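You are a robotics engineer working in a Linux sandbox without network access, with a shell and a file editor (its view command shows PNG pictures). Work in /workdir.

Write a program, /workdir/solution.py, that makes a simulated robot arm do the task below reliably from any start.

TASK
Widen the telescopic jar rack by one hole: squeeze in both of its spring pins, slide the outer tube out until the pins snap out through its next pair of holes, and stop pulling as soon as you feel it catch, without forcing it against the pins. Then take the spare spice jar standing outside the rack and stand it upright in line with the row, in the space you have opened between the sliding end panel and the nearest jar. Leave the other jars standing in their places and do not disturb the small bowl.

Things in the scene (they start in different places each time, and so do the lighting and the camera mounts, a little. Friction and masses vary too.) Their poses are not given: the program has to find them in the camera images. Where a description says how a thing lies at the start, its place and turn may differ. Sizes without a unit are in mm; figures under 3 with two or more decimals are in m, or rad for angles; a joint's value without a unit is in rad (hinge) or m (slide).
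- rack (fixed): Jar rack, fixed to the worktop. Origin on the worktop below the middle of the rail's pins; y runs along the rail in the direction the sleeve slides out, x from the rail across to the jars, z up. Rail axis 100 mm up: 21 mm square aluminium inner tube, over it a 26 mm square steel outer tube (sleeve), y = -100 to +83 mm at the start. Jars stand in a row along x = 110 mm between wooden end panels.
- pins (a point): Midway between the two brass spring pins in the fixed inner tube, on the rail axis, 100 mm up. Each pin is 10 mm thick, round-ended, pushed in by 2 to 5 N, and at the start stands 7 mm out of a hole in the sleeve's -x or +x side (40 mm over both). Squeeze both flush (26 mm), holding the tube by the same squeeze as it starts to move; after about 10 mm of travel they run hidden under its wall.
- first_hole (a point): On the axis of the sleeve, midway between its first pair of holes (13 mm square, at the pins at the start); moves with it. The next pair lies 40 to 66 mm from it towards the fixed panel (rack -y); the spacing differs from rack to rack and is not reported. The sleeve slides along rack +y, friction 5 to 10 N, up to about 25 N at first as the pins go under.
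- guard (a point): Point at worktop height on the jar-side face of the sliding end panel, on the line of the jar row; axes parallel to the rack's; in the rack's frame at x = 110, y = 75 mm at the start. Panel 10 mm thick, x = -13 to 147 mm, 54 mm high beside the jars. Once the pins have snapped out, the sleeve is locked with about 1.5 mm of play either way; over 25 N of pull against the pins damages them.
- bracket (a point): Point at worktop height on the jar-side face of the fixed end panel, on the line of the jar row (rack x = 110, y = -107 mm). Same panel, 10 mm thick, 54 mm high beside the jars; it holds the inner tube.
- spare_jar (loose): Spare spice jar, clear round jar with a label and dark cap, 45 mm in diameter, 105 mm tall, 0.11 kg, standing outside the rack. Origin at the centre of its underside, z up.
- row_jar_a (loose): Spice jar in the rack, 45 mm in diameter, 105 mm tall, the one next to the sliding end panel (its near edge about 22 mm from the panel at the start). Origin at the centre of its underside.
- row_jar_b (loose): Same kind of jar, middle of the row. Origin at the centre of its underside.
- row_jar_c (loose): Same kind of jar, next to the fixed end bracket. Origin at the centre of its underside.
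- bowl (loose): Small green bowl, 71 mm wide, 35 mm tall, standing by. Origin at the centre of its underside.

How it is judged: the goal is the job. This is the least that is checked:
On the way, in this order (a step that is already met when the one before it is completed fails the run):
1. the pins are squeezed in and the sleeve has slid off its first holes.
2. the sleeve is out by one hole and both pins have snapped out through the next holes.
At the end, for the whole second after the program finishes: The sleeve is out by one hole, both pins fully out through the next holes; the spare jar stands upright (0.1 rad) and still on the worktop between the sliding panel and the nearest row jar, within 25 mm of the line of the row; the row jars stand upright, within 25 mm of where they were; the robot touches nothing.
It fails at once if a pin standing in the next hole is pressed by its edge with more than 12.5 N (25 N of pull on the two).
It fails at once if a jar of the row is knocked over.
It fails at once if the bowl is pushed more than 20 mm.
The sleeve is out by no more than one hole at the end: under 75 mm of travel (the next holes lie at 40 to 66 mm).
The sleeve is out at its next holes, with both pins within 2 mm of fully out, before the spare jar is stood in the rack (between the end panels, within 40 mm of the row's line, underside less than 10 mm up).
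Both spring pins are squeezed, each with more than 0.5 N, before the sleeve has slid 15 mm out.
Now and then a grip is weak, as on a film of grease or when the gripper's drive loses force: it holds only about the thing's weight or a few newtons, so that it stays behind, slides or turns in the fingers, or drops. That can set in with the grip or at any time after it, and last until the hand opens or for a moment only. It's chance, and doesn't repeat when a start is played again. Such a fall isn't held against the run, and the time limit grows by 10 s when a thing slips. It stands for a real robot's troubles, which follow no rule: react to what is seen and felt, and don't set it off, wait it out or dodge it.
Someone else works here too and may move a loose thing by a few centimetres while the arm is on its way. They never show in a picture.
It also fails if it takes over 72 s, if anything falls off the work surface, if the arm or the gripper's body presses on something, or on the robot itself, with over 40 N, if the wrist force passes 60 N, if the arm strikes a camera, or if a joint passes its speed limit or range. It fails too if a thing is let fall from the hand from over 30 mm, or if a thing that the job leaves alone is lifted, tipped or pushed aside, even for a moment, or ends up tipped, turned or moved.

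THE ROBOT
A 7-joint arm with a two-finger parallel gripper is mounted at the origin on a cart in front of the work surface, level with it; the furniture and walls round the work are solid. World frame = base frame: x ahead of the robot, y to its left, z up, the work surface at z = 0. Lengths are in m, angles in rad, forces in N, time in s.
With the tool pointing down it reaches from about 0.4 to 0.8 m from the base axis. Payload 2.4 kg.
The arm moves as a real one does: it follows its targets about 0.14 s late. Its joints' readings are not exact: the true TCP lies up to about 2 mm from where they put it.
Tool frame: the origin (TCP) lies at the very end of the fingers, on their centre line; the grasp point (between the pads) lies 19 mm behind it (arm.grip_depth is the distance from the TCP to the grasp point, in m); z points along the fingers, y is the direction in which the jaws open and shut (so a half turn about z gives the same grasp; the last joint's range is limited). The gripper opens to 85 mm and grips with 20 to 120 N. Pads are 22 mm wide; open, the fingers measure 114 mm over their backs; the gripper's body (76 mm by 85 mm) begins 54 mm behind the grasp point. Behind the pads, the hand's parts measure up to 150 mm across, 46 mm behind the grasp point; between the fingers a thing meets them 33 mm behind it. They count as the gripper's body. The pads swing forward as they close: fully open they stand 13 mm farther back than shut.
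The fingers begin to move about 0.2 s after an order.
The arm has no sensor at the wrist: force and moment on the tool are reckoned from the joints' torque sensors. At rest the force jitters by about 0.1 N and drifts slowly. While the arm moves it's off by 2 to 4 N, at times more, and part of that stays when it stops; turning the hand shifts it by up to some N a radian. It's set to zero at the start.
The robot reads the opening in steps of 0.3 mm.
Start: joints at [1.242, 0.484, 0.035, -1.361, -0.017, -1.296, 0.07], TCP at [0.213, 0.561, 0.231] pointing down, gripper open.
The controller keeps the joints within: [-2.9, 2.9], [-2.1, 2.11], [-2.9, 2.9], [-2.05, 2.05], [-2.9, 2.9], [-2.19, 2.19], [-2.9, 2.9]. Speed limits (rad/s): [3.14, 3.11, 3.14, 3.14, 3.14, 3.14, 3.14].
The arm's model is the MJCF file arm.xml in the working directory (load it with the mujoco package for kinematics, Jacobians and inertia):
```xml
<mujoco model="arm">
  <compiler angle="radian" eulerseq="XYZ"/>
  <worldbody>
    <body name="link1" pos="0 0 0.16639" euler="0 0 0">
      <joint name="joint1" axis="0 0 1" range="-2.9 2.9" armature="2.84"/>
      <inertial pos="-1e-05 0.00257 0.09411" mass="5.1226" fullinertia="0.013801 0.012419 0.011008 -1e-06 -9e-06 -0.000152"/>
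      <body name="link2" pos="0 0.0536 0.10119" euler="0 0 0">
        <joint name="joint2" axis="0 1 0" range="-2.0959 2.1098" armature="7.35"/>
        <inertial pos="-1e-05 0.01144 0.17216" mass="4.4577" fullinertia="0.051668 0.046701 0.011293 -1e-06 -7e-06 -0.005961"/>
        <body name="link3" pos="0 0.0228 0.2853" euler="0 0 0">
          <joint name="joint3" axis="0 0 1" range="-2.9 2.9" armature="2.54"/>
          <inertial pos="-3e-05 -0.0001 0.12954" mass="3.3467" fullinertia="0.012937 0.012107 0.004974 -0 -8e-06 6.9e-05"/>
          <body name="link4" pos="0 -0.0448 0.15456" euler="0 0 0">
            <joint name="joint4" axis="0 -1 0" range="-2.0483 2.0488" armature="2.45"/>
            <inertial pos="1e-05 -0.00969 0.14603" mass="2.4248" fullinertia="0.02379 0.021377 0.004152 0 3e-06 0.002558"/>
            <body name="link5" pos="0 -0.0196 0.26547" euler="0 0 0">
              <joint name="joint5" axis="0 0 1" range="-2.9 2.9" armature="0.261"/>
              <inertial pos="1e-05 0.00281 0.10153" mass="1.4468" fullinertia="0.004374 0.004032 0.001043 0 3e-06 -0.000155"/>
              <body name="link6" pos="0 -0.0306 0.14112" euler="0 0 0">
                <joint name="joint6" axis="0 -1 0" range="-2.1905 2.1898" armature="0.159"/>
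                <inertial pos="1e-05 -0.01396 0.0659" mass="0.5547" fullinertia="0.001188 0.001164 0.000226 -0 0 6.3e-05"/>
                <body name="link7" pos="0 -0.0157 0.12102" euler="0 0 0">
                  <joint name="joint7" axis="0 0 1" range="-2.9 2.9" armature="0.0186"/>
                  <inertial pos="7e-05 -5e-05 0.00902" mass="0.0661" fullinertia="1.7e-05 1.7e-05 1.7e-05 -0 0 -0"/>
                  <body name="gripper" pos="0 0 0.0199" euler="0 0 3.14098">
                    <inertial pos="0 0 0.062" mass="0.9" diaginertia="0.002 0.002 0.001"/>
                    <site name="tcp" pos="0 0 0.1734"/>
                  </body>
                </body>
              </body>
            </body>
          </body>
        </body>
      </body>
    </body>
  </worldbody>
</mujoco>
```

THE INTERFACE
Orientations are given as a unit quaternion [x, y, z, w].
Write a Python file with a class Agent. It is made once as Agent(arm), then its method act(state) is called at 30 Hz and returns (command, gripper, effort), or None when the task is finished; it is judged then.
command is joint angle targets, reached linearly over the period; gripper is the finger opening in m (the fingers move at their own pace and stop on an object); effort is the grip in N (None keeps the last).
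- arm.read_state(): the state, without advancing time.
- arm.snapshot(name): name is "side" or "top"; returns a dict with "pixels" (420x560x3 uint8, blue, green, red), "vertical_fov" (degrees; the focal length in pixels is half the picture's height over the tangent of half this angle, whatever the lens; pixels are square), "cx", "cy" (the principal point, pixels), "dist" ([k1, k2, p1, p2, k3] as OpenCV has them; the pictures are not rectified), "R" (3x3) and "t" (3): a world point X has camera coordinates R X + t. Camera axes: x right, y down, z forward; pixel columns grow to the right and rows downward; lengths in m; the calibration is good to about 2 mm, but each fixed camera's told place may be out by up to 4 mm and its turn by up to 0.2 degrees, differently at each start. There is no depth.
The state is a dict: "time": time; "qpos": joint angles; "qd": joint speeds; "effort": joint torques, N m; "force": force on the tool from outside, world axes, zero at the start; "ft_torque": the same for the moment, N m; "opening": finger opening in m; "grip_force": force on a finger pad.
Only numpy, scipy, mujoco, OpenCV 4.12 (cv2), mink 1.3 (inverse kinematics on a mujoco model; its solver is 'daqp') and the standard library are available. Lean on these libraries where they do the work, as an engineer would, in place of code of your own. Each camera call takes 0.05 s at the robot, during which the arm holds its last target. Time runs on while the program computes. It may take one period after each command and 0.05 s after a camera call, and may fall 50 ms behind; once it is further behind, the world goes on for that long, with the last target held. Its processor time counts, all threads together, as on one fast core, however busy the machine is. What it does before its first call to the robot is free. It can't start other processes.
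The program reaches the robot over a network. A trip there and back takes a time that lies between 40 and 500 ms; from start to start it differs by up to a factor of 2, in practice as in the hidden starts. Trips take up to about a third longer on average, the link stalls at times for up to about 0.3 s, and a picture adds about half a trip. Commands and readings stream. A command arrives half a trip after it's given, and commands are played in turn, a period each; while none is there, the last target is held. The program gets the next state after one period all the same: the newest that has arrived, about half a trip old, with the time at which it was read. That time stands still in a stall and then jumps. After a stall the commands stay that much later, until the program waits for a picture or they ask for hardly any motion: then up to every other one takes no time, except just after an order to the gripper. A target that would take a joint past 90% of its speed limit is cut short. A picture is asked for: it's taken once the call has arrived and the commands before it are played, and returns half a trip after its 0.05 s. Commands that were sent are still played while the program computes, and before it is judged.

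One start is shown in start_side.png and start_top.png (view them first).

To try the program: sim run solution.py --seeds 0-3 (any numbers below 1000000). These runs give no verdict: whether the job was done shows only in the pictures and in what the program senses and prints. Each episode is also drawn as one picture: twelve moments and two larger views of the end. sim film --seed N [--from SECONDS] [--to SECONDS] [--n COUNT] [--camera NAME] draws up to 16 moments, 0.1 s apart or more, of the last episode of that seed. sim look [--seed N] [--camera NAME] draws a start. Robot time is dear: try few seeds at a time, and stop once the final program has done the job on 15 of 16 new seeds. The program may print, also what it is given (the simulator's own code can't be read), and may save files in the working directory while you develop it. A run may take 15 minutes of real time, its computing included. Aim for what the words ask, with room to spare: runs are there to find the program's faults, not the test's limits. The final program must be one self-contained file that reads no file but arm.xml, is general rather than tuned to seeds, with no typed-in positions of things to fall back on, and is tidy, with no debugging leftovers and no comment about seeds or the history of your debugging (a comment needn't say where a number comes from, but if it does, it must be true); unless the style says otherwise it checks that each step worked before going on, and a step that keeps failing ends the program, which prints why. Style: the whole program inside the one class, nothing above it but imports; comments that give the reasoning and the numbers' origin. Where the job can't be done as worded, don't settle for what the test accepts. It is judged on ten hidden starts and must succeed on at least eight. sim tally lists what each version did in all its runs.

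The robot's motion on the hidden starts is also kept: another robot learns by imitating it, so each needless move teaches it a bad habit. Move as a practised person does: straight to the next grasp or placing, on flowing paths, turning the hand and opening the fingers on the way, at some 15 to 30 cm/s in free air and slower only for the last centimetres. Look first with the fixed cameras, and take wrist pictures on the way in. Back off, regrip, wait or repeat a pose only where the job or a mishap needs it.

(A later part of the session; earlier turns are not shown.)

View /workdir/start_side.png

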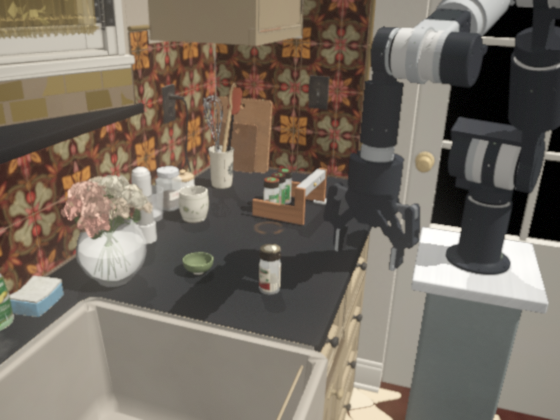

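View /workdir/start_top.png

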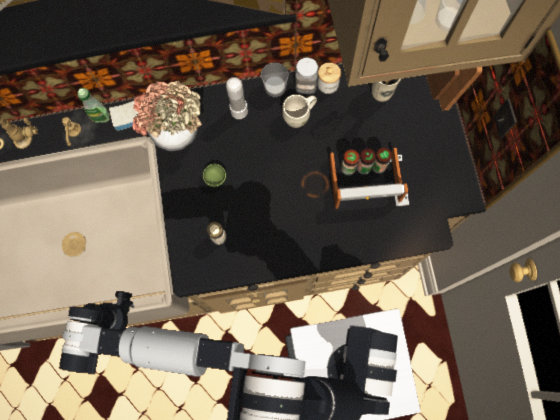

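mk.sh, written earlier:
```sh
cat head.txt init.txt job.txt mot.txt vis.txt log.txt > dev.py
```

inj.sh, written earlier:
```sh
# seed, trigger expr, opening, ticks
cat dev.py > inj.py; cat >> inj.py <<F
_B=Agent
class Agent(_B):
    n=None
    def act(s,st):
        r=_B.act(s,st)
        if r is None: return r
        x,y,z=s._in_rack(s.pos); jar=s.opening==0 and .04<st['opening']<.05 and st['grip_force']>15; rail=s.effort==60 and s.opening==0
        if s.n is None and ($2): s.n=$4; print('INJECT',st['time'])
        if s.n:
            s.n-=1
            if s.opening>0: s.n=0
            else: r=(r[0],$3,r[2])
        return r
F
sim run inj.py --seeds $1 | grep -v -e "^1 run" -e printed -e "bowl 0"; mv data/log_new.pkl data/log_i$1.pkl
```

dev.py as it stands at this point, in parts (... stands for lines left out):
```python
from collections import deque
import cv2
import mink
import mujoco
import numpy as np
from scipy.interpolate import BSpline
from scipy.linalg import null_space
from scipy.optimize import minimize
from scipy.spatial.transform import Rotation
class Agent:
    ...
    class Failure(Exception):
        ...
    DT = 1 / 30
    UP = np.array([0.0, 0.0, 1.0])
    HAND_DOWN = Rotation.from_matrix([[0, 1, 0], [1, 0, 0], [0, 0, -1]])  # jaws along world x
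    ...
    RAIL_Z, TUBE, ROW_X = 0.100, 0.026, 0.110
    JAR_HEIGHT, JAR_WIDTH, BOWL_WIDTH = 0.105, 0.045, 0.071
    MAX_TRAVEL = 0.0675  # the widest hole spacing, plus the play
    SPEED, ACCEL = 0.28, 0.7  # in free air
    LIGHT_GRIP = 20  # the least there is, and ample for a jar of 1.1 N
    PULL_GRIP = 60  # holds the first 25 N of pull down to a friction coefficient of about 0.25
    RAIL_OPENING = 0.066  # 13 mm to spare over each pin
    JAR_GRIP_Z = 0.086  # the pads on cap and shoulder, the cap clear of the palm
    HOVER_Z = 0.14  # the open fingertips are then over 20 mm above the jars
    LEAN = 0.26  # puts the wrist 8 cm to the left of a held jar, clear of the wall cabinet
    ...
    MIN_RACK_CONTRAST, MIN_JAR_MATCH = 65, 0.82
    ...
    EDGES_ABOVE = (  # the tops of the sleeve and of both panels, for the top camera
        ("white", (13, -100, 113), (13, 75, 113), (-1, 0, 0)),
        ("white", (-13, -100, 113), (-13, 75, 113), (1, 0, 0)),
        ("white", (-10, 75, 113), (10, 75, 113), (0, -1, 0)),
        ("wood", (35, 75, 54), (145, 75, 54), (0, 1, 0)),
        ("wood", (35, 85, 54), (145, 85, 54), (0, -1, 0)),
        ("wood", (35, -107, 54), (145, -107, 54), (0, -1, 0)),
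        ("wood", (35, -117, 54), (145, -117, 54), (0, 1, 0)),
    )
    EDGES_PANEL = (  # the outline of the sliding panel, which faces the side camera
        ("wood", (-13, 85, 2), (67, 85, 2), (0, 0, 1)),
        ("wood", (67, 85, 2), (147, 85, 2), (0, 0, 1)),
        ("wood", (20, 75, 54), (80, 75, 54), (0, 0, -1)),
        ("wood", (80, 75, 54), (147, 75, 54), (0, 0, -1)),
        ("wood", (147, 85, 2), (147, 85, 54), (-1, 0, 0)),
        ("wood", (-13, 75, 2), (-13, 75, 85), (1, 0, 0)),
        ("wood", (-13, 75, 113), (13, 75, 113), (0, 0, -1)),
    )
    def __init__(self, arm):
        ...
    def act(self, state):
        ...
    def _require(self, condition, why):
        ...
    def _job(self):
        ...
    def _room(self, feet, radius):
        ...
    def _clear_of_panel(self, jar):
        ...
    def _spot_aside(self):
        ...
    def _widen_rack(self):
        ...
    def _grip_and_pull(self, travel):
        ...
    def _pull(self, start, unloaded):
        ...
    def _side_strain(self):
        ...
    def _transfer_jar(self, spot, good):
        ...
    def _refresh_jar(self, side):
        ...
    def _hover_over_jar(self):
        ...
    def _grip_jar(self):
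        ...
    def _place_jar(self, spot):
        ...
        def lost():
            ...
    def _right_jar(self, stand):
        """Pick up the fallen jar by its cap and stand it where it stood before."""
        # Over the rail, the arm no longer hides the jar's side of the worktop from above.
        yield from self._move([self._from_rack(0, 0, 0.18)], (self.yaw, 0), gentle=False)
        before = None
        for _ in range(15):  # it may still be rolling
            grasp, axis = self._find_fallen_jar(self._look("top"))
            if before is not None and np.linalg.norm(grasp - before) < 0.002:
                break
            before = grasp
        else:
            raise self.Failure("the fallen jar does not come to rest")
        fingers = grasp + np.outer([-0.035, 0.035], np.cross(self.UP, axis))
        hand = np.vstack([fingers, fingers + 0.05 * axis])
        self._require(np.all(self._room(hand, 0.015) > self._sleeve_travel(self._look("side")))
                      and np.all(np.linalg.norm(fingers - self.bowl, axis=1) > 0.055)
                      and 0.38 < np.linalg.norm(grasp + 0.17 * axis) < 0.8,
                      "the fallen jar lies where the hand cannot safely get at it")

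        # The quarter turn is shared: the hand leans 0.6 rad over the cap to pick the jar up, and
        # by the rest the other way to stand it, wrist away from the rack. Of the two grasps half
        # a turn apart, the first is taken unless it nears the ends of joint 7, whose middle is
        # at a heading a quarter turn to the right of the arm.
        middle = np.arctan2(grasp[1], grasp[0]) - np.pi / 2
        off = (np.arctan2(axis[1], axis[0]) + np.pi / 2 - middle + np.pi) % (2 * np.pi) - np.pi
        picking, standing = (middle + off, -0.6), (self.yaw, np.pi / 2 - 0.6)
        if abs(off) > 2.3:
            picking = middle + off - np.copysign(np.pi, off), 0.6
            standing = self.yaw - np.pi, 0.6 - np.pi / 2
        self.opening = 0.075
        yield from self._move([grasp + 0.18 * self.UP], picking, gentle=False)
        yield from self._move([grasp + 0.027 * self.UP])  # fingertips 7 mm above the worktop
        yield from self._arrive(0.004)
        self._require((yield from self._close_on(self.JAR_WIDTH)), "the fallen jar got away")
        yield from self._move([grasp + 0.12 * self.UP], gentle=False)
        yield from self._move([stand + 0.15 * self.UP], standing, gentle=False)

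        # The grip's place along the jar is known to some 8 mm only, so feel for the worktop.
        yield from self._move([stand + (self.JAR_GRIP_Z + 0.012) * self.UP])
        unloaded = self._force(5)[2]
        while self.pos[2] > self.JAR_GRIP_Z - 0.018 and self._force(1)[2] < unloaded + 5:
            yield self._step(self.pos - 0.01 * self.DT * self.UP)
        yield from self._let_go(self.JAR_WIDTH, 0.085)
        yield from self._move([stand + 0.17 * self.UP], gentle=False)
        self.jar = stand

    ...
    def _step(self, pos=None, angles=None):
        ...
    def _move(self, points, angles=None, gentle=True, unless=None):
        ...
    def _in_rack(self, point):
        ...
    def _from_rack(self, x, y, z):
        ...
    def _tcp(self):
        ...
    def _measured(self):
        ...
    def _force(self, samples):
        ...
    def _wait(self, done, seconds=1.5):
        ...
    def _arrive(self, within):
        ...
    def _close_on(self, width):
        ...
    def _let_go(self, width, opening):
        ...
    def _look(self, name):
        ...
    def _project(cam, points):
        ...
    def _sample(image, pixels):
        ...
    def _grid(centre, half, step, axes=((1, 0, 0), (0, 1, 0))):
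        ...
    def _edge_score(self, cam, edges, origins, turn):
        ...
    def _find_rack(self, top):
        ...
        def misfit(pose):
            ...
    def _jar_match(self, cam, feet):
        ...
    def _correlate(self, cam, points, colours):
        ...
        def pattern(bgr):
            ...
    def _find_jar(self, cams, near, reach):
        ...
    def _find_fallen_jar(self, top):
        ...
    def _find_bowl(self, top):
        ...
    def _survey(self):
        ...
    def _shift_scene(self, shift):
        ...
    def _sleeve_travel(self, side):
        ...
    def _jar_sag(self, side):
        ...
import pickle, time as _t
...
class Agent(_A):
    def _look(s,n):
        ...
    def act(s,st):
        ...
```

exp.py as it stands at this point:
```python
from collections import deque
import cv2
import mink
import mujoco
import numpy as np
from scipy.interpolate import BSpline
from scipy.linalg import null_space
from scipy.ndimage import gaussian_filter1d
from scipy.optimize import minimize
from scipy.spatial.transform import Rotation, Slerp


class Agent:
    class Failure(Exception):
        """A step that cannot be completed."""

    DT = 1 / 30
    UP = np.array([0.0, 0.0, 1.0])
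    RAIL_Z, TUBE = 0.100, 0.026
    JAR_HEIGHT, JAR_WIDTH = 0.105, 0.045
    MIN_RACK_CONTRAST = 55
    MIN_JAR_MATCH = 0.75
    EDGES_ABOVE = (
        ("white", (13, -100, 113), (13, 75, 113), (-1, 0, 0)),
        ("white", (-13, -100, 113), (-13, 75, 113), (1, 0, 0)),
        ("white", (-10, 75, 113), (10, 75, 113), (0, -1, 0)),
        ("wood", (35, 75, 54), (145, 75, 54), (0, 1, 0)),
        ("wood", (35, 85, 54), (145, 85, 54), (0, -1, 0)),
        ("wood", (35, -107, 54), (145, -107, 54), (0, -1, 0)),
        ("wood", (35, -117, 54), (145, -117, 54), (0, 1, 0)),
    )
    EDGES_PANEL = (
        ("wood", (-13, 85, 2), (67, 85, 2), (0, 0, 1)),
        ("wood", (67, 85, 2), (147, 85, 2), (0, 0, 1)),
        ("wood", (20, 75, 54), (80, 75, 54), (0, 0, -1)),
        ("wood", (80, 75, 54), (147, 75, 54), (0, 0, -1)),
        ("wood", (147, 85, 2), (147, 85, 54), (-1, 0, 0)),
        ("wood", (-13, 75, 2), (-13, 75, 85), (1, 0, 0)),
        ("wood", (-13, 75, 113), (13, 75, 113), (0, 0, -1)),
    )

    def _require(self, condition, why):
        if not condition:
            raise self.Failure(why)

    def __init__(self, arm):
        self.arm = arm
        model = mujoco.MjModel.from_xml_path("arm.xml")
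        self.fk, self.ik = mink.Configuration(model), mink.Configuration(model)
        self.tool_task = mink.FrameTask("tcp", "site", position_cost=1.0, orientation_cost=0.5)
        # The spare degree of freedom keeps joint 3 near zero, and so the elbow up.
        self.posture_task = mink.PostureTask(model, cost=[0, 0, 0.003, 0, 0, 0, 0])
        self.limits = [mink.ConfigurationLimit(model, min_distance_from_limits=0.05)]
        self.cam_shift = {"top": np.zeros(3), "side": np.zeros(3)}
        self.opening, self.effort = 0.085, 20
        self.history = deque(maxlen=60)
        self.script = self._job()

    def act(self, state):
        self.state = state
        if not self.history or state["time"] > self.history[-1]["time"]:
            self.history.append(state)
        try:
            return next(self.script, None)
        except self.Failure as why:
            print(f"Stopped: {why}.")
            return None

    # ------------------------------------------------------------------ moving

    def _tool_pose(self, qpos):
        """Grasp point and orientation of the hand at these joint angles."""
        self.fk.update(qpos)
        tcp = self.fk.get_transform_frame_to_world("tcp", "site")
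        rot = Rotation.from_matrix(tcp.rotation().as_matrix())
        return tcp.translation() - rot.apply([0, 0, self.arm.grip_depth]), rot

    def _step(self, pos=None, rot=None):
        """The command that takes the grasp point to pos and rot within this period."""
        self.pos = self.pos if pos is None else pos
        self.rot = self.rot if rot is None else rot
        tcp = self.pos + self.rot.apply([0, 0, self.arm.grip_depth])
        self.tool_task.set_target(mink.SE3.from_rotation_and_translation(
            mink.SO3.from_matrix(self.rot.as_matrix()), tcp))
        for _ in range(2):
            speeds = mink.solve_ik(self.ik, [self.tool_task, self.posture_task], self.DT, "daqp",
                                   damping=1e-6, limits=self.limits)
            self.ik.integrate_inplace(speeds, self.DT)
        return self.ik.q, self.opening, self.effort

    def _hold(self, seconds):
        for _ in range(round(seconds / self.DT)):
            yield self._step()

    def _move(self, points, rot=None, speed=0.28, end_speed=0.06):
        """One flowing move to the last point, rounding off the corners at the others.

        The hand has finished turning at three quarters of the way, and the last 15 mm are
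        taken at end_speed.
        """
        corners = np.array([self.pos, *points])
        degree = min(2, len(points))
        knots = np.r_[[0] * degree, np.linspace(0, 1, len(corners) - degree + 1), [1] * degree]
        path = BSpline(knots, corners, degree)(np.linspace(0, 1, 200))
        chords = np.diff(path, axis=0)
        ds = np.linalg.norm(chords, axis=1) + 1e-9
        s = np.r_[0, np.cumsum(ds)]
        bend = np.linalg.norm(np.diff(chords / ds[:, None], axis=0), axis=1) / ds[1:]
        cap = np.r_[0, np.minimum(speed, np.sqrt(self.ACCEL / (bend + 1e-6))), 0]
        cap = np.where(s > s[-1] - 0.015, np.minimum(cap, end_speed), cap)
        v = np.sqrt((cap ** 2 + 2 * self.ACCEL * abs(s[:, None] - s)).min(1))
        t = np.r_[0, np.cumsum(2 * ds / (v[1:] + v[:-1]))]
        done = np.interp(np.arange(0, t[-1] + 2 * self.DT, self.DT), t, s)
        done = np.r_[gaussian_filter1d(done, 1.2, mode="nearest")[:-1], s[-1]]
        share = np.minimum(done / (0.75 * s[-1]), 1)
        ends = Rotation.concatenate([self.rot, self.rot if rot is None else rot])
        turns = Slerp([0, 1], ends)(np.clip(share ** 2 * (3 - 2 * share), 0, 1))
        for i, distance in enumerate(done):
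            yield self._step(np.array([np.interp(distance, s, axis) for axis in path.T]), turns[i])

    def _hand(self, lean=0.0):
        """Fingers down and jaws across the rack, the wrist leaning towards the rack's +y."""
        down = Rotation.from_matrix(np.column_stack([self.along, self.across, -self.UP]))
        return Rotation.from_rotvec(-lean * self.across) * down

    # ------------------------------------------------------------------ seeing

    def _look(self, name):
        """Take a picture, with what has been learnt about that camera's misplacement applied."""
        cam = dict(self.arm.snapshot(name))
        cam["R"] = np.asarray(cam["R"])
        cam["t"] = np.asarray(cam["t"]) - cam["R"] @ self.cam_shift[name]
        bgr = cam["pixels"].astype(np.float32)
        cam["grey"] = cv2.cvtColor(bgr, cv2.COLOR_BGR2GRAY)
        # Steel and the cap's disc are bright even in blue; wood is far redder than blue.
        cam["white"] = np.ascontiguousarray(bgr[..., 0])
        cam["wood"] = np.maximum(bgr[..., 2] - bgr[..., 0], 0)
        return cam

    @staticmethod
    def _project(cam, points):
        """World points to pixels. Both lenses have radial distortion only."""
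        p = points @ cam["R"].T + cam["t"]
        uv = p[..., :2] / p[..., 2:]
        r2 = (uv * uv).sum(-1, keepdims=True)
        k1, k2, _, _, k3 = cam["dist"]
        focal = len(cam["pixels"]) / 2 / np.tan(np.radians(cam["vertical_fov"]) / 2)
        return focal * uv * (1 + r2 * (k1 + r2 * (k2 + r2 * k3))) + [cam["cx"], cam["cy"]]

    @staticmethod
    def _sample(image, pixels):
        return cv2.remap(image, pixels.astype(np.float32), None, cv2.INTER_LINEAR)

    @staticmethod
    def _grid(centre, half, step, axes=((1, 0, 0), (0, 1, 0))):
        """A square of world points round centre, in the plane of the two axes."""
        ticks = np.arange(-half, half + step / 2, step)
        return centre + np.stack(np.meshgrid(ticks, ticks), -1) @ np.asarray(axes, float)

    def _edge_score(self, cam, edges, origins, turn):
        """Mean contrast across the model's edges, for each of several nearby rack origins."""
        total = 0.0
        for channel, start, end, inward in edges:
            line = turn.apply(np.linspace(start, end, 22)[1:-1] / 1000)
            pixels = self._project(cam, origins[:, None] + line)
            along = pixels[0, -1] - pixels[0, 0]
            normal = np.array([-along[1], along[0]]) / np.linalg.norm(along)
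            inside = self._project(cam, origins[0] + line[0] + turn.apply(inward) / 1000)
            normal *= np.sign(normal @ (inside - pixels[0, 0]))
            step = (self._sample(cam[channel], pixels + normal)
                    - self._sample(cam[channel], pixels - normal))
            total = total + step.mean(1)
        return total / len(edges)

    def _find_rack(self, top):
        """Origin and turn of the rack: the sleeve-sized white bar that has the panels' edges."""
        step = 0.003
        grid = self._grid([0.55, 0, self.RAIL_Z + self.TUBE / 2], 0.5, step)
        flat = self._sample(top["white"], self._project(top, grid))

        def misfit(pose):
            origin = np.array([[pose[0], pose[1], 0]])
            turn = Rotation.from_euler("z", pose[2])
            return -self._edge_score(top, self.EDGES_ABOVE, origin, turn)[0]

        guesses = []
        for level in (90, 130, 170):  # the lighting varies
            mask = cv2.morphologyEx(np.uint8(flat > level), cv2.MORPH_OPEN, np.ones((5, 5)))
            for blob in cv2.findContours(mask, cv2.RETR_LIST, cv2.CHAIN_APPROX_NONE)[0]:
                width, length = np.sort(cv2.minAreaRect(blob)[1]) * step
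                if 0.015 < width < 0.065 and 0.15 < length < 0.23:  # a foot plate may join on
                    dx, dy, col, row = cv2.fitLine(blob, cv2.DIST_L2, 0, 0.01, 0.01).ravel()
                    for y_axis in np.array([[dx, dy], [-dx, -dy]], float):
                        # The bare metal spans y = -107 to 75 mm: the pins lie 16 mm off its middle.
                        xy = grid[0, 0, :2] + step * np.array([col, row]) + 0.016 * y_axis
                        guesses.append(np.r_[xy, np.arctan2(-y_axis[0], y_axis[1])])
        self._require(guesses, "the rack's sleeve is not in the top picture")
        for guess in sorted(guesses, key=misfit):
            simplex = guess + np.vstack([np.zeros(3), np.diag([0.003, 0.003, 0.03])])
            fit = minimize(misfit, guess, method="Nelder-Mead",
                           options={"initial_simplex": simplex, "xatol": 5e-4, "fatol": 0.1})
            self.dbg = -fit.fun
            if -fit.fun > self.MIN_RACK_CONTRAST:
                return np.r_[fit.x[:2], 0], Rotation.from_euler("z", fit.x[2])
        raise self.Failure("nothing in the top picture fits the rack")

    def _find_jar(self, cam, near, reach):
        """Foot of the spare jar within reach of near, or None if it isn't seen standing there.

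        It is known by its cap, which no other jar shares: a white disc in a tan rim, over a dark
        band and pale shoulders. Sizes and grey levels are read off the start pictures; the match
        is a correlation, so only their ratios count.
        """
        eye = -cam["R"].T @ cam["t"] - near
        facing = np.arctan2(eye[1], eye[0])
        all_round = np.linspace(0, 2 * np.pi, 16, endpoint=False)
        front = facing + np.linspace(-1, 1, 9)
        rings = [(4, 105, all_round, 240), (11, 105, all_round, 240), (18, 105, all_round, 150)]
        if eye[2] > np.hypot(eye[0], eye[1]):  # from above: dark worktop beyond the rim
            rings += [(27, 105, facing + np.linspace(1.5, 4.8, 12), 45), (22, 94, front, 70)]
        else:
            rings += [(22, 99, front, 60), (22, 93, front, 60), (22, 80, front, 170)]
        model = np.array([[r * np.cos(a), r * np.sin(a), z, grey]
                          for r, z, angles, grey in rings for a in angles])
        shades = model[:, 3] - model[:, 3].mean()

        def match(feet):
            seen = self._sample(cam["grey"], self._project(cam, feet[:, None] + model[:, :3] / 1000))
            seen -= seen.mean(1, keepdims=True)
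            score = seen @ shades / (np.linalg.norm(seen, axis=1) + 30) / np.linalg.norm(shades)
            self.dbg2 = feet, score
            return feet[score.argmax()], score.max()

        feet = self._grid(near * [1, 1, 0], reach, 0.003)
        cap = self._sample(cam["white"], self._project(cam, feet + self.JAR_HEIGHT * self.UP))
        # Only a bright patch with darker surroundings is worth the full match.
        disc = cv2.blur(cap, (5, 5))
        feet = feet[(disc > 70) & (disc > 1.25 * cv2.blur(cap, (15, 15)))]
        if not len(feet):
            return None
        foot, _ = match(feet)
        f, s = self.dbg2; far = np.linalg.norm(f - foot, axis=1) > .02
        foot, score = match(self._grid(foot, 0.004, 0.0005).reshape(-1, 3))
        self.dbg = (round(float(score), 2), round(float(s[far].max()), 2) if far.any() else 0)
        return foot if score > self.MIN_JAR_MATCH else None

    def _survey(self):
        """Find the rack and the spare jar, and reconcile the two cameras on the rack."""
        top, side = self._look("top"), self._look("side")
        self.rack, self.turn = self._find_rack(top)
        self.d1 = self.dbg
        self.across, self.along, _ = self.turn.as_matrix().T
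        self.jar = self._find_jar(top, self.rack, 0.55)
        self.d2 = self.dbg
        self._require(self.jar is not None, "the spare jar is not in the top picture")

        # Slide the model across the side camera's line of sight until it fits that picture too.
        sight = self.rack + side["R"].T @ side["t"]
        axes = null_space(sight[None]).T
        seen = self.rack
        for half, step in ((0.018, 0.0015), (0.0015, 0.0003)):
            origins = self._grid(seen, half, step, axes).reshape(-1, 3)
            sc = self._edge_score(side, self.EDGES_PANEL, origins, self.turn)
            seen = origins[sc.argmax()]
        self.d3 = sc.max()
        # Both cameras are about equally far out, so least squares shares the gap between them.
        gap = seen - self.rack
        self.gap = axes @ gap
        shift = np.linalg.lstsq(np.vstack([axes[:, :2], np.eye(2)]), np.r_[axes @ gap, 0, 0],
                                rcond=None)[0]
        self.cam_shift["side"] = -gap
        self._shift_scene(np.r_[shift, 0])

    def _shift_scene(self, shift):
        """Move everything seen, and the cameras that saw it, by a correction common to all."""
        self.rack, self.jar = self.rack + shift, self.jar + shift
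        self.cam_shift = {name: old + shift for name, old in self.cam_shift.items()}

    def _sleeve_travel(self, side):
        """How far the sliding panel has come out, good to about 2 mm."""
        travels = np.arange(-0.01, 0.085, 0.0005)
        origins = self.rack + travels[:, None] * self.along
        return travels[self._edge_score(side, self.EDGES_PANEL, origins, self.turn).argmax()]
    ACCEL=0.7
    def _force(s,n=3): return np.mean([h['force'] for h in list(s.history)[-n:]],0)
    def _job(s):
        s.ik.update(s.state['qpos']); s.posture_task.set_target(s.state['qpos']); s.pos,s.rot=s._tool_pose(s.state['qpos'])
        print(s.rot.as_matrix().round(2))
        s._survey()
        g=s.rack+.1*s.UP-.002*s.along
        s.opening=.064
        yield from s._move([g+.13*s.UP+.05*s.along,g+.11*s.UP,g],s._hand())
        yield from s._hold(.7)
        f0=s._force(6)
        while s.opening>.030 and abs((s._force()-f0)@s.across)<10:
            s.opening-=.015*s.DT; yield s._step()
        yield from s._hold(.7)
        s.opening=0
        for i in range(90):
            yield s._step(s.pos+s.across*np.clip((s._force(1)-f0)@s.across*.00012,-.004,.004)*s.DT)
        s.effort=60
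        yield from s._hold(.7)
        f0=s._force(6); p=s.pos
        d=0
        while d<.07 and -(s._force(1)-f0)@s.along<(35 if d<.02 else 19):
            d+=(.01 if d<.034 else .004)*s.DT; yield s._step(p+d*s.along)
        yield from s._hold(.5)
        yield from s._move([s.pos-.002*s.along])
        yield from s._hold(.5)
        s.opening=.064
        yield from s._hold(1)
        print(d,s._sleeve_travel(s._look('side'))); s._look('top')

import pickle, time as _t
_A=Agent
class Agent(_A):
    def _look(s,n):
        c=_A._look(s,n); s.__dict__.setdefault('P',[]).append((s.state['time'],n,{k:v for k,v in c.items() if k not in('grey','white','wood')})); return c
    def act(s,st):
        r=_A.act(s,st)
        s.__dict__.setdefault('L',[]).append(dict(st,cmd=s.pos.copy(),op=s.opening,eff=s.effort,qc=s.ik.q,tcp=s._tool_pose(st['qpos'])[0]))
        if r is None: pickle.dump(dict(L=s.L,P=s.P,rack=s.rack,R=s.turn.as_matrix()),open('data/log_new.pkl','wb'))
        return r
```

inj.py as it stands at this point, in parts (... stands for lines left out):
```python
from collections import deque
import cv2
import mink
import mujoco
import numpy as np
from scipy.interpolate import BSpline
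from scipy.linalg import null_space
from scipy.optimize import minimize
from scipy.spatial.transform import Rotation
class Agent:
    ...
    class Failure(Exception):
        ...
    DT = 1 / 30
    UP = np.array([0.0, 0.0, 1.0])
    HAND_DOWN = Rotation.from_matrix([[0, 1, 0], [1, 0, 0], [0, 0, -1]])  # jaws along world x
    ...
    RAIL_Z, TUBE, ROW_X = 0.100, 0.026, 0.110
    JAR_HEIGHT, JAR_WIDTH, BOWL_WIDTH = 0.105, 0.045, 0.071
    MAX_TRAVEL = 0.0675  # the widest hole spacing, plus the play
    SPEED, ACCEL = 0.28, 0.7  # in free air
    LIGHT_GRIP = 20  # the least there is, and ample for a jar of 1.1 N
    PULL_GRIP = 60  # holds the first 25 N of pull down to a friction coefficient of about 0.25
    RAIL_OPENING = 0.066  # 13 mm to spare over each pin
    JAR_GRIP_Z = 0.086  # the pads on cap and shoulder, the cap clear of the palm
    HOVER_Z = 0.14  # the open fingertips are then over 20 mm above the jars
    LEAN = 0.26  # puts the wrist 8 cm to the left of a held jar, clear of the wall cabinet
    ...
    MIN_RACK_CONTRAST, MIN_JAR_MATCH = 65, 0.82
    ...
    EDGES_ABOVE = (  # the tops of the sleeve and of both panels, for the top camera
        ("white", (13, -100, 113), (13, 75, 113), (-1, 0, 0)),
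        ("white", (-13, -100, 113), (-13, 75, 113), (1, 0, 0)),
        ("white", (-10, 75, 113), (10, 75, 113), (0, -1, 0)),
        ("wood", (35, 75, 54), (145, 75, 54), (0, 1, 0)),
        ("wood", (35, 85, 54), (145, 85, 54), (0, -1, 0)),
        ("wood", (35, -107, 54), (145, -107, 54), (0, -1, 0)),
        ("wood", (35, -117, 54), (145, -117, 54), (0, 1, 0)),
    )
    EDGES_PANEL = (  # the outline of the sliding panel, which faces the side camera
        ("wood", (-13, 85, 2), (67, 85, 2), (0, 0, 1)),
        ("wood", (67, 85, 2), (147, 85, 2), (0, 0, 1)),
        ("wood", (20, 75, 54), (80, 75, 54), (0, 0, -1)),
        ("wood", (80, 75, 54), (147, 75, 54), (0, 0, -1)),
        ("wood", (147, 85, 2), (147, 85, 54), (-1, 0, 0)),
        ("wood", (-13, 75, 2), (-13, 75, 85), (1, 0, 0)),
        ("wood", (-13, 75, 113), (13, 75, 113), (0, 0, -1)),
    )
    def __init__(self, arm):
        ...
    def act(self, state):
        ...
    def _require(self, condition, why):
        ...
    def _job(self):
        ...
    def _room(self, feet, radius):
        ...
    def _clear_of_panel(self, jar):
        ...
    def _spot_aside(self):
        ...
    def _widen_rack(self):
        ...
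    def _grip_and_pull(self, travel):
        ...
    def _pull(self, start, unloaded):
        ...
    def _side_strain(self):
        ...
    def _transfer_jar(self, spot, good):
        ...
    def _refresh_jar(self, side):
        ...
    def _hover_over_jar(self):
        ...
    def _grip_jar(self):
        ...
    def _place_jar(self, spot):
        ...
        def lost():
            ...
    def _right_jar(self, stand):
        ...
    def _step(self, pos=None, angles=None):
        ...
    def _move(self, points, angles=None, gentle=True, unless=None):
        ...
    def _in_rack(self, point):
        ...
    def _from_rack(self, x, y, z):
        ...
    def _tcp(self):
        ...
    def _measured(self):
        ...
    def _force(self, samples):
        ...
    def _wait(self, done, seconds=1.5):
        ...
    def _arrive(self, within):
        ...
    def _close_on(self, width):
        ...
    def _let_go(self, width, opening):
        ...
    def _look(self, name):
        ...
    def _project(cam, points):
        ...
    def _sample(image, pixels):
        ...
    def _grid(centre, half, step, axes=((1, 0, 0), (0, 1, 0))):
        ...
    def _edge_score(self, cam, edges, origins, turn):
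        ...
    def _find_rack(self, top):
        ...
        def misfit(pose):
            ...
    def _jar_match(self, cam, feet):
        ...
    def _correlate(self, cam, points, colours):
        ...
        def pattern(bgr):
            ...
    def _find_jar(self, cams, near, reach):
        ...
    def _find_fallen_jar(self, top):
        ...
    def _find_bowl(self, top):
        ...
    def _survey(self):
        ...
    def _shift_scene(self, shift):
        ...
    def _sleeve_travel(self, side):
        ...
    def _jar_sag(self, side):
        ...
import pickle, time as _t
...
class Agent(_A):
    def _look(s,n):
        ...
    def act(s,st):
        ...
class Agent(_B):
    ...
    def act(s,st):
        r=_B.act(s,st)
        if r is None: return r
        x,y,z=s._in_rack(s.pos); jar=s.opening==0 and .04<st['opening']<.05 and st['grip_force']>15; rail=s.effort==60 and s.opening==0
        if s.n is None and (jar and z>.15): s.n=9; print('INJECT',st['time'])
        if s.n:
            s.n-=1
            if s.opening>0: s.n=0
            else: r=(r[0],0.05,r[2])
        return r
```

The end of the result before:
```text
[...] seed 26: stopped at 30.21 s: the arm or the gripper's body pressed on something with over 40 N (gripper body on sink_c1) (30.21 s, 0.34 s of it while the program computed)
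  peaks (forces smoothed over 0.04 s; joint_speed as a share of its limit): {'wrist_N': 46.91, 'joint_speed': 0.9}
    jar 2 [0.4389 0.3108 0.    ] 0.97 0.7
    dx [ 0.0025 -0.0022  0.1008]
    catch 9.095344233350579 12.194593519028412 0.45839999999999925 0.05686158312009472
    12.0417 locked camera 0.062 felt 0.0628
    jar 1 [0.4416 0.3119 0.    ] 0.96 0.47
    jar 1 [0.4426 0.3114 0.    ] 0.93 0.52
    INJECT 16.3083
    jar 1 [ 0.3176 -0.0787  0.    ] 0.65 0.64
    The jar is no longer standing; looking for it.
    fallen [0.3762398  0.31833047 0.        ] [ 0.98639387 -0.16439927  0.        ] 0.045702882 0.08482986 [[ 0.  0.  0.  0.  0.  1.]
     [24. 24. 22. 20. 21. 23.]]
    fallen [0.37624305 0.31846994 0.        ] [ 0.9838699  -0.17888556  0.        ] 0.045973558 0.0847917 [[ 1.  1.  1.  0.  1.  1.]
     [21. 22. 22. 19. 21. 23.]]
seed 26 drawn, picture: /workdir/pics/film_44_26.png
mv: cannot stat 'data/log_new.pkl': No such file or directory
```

```bash
cd /workdir; cat > ed.py <<'E'
def sub(f,*pairs):
    t=open(f).read()
    for a,b in pairs:
        assert t.count(a)==1,(f,a,t.count(a)); t=t.replace(a,b)
    open(f,'w').write(t)
def cut(f,a,b,new):
    t=open(f).read(); i=t.index(a); j=t.index(b,i); open(f,'w').write(t[:i]+new+t[j:])
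E
python - <<'E'
from ed import *
cut('job.txt','        fingers = grasp +','        self.opening = 0.075','''
        # The quarter turn is shared: the hand leans over the cap to pick the jar up, and by the
        # rest the other way to stand it. The wrist, 0.295 m up the hand, must stay in the ring
        # that the elbow allows.
        leans = [lean for lean in (0.6, 0.5, 0.4, 0.3, 0.2)
                 if 0.425 < np.linalg.norm(grasp + 0.295 * np.sin(lean) * axis) < 0.78]
        fingers = grasp + np.outer([-0.035, 0.035], np.cross(self.UP, axis))
        hand = np.vstack([fingers, fingers + 0.04 * axis])
        self._require(leans and np.all(np.linalg.norm(fingers - self.bowl, axis=1) > 0.055)
                      and np.all(self._room(hand, 0.015) > self._sleeve_travel(self._look("side"))),
                      "the fallen jar lies where the hand cannot safely get at it")
        # Of the two grasps half a turn apart, the first is taken unless it nears the ends of
        # joint 7, whose middle is at a heading a quarter turn to the right of the arm. The final
        # heading of 0.5 rad has the wrist on the open side, away from the rack and the wall.
        middle = np.arctan2(grasp[1], grasp[0]) - np.pi / 2
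        off = (np.arctan2(axis[1], axis[0]) + np.pi / 2 - middle + np.pi) % (2 * np.pi) - np.pi
        picking, standing = (middle + off, -leans[0]), (0.5, np.pi / 2 - leans[0])
        if abs(off) > 2.3:
            picking = middle + off - np.copysign(np.pi, off), leans[0]
            standing = 0.5 - np.pi, leans[0] - np.pi / 2
''')
sub('mot.txt',("        for _ in range(2):\n","        before = self.ik.q\n        for _ in range(2):\n"),
("        return self.ik.q, self.opening","""        self._require(np.linalg.norm(self.tool_task.compute_error(self.ik)) < 0.01
                      and abs(self.ik.q - before).max() < 2.7 * self.DT,
                      "the way leads out of the arm's reach")
        return self.ik.q, self.opening"""))
E
sh mk.sh; sh inj.sh 26 "jar and z>.15" 0.05 9; sh inj.sh 23 "jar and z>.165" 0.05 9; sh inj.sh 18 "jar and z>.16" 0.05 9; sh inj.sh 6 "jar and z>.2" 0.05 9
```

```text
seed 26: ran (22.6 s, 0.35 s of it while the program computed)
  peaks (forces smoothed over 0.04 s; joint_speed as a share of its limit): {'wrist_N': 19.45, 'joint_speed': 0.7}
    jar 2 [0.4389 0.3108 0.    ] 0.97 0.7
    dx [ 0.0025 -0.0021  0.1008]
    catch 8.878442526904294 11.89622191561473 0.4665999999999997 0.057204621013494106
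    11.9583 locked camera 0.062 felt 0.0628
    jar 1 [0.4416 0.3119 0.    ] 0.96 0.48
    jar 1 [0.4426 0.3114 0.    ] 0.93 0.52
    INJECT 16.1917
    jar 1 [ 0.3166 -0.0777  0.    ] 0.65 0.64
    The jar is no longer standing; looking for it.
    fallen [0.37884042 0.3310235  0.        ] [ 0.9397933  -0.34174338  0.        ] 0.046647932 0.08560666 [[ 4.  2.  0.  1.  3.  4.]
     [23. 24. 22. 20. 19. 22.]]
    fallen [0.3788937 0.3308858 0.       ] [ 0.93632925 -0.35112312  0.        ] 0.046816483 0.08520594 [[ 2.  2.  2.  1.  1.  0.]
     [20. 24. 21. 18. 18. 21.]]
    Stopped: the way leads out of the arm's reach.
seed 26 drawn, picture: /workdir/pics/film_45_26.png
seed 23: ran (20.8 s, 0.28 s of it while the program computed)
  peaks (forces smoothed over 0.04 s; joint_speed as a share of its limit): {'wrist_N': 25.73, 'joint_speed': 0.26}; upsets: ['spare_jar was moved 27 mm at 1.8 s']
    jar 2 [0.5141 0.4009 0.    ] 0.97 0.64
    dx [-0.0014 -0.0019  0.1004]
    catch 8.04772463533334 11.539339912092855 0.3666999999999998 0.053379842504105456
    11.375 locked camera 0.0595 felt 0.0585
    jar 1 [0.5328 0.4183 0.    ] 0.95 0.56
    jar 1 [0.5333 0.4178 0.    ] 0.93 0.58
    INJECT 16.0583
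    jar 1 [0.3916 0.0845 0.    ] 0.67 0.66
    The jar is no longer standing; looking for it.
    Stopped: the spare jar has fallen and cannot be seen.
seed 23 drawn, picture: /workdir/pics/film_46_23.png
seed 18: ran (29.18 s, 0.26 s of it while the program computed)
  peaks (forces smoothed over 0.04 s; joint_speed as a share of its limit): {'wrist_N': 21.18, 'joint_speed': 0.62}; upsets: ['spare_jar was moved 35 mm at 13.6 s']
    jar 2 [0.5074 0.3564 0.    ] 0.97 0.68
    dx [ 0.0012 -0.002   0.1006]
    catch 7.4266032480072965 10.820858154028144 0.40000000000000036 0.061108386856164085
    12.2667 locked camera 0.067 felt 0.0668
    jar 1 [0.5084 0.3558 0.    ] 0.96 0.38
    jar 1 [0.5399 0.3713 0.    ] 0.89 0.38
    INJECT 16.55
    jar 1 [0.4751 0.3478 0.    ] 0.68 0.66
    The jar is no longer standing; looking for it.
    fallen [0.53056866 0.4239696  0.        ] [ 0.20952962 -0.9778023   0.        ] 0.048191678 0.08674507 [[ 3.  2.  1.  1.  2.  4.]
     [22. 22. 20. 21. 23. 24.]]
    fallen [0.5305004  0.42395496 0.        ] [ 0.20952962 -0.9778023   0.        ] 0.04805197 0.08674507 [[ 4.  2.  2.  2.  0.  3.]
     [20. 22. 19. 20. 22. 24.]]
    Stopped: the way leads out of the arm's reach.
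seed 18 drawn, picture: /workdir/pics/film_47_18.png
seed 6: ran (22.46 s, 0.32 s of it while the program computed)
  peaks (forces smoothed over 0.04 s; joint_speed as a share of its limit): {'wrist_N': 19.35, 'joint_speed': 0.32}
    jar 2 [0.3415 0.3438 0.    ] 0.96 0.66
    dx [-0.0013 -0.0021  0.1004]
    catch 5.428863065151198 8.809559881831527 0.3249999999999993 0.061426093996497386
    12.225 locked camera 0.0665 felt 0.0672
    jar 1 [0.3398 0.345  0.    ] 0.96 0.38
    jar 1 [0.3398 0.3425 0.    ] 0.95 0.45
    sag -0.006 0.8
    jar 1 [0.5355 0.0402 0.    ] 0.95 0.68
    Done: sleeve out by 67 mm, jar at x = 112, y = 93 mm.
seed 6 drawn, picture: /workdir/pics/film_48_6.png
```

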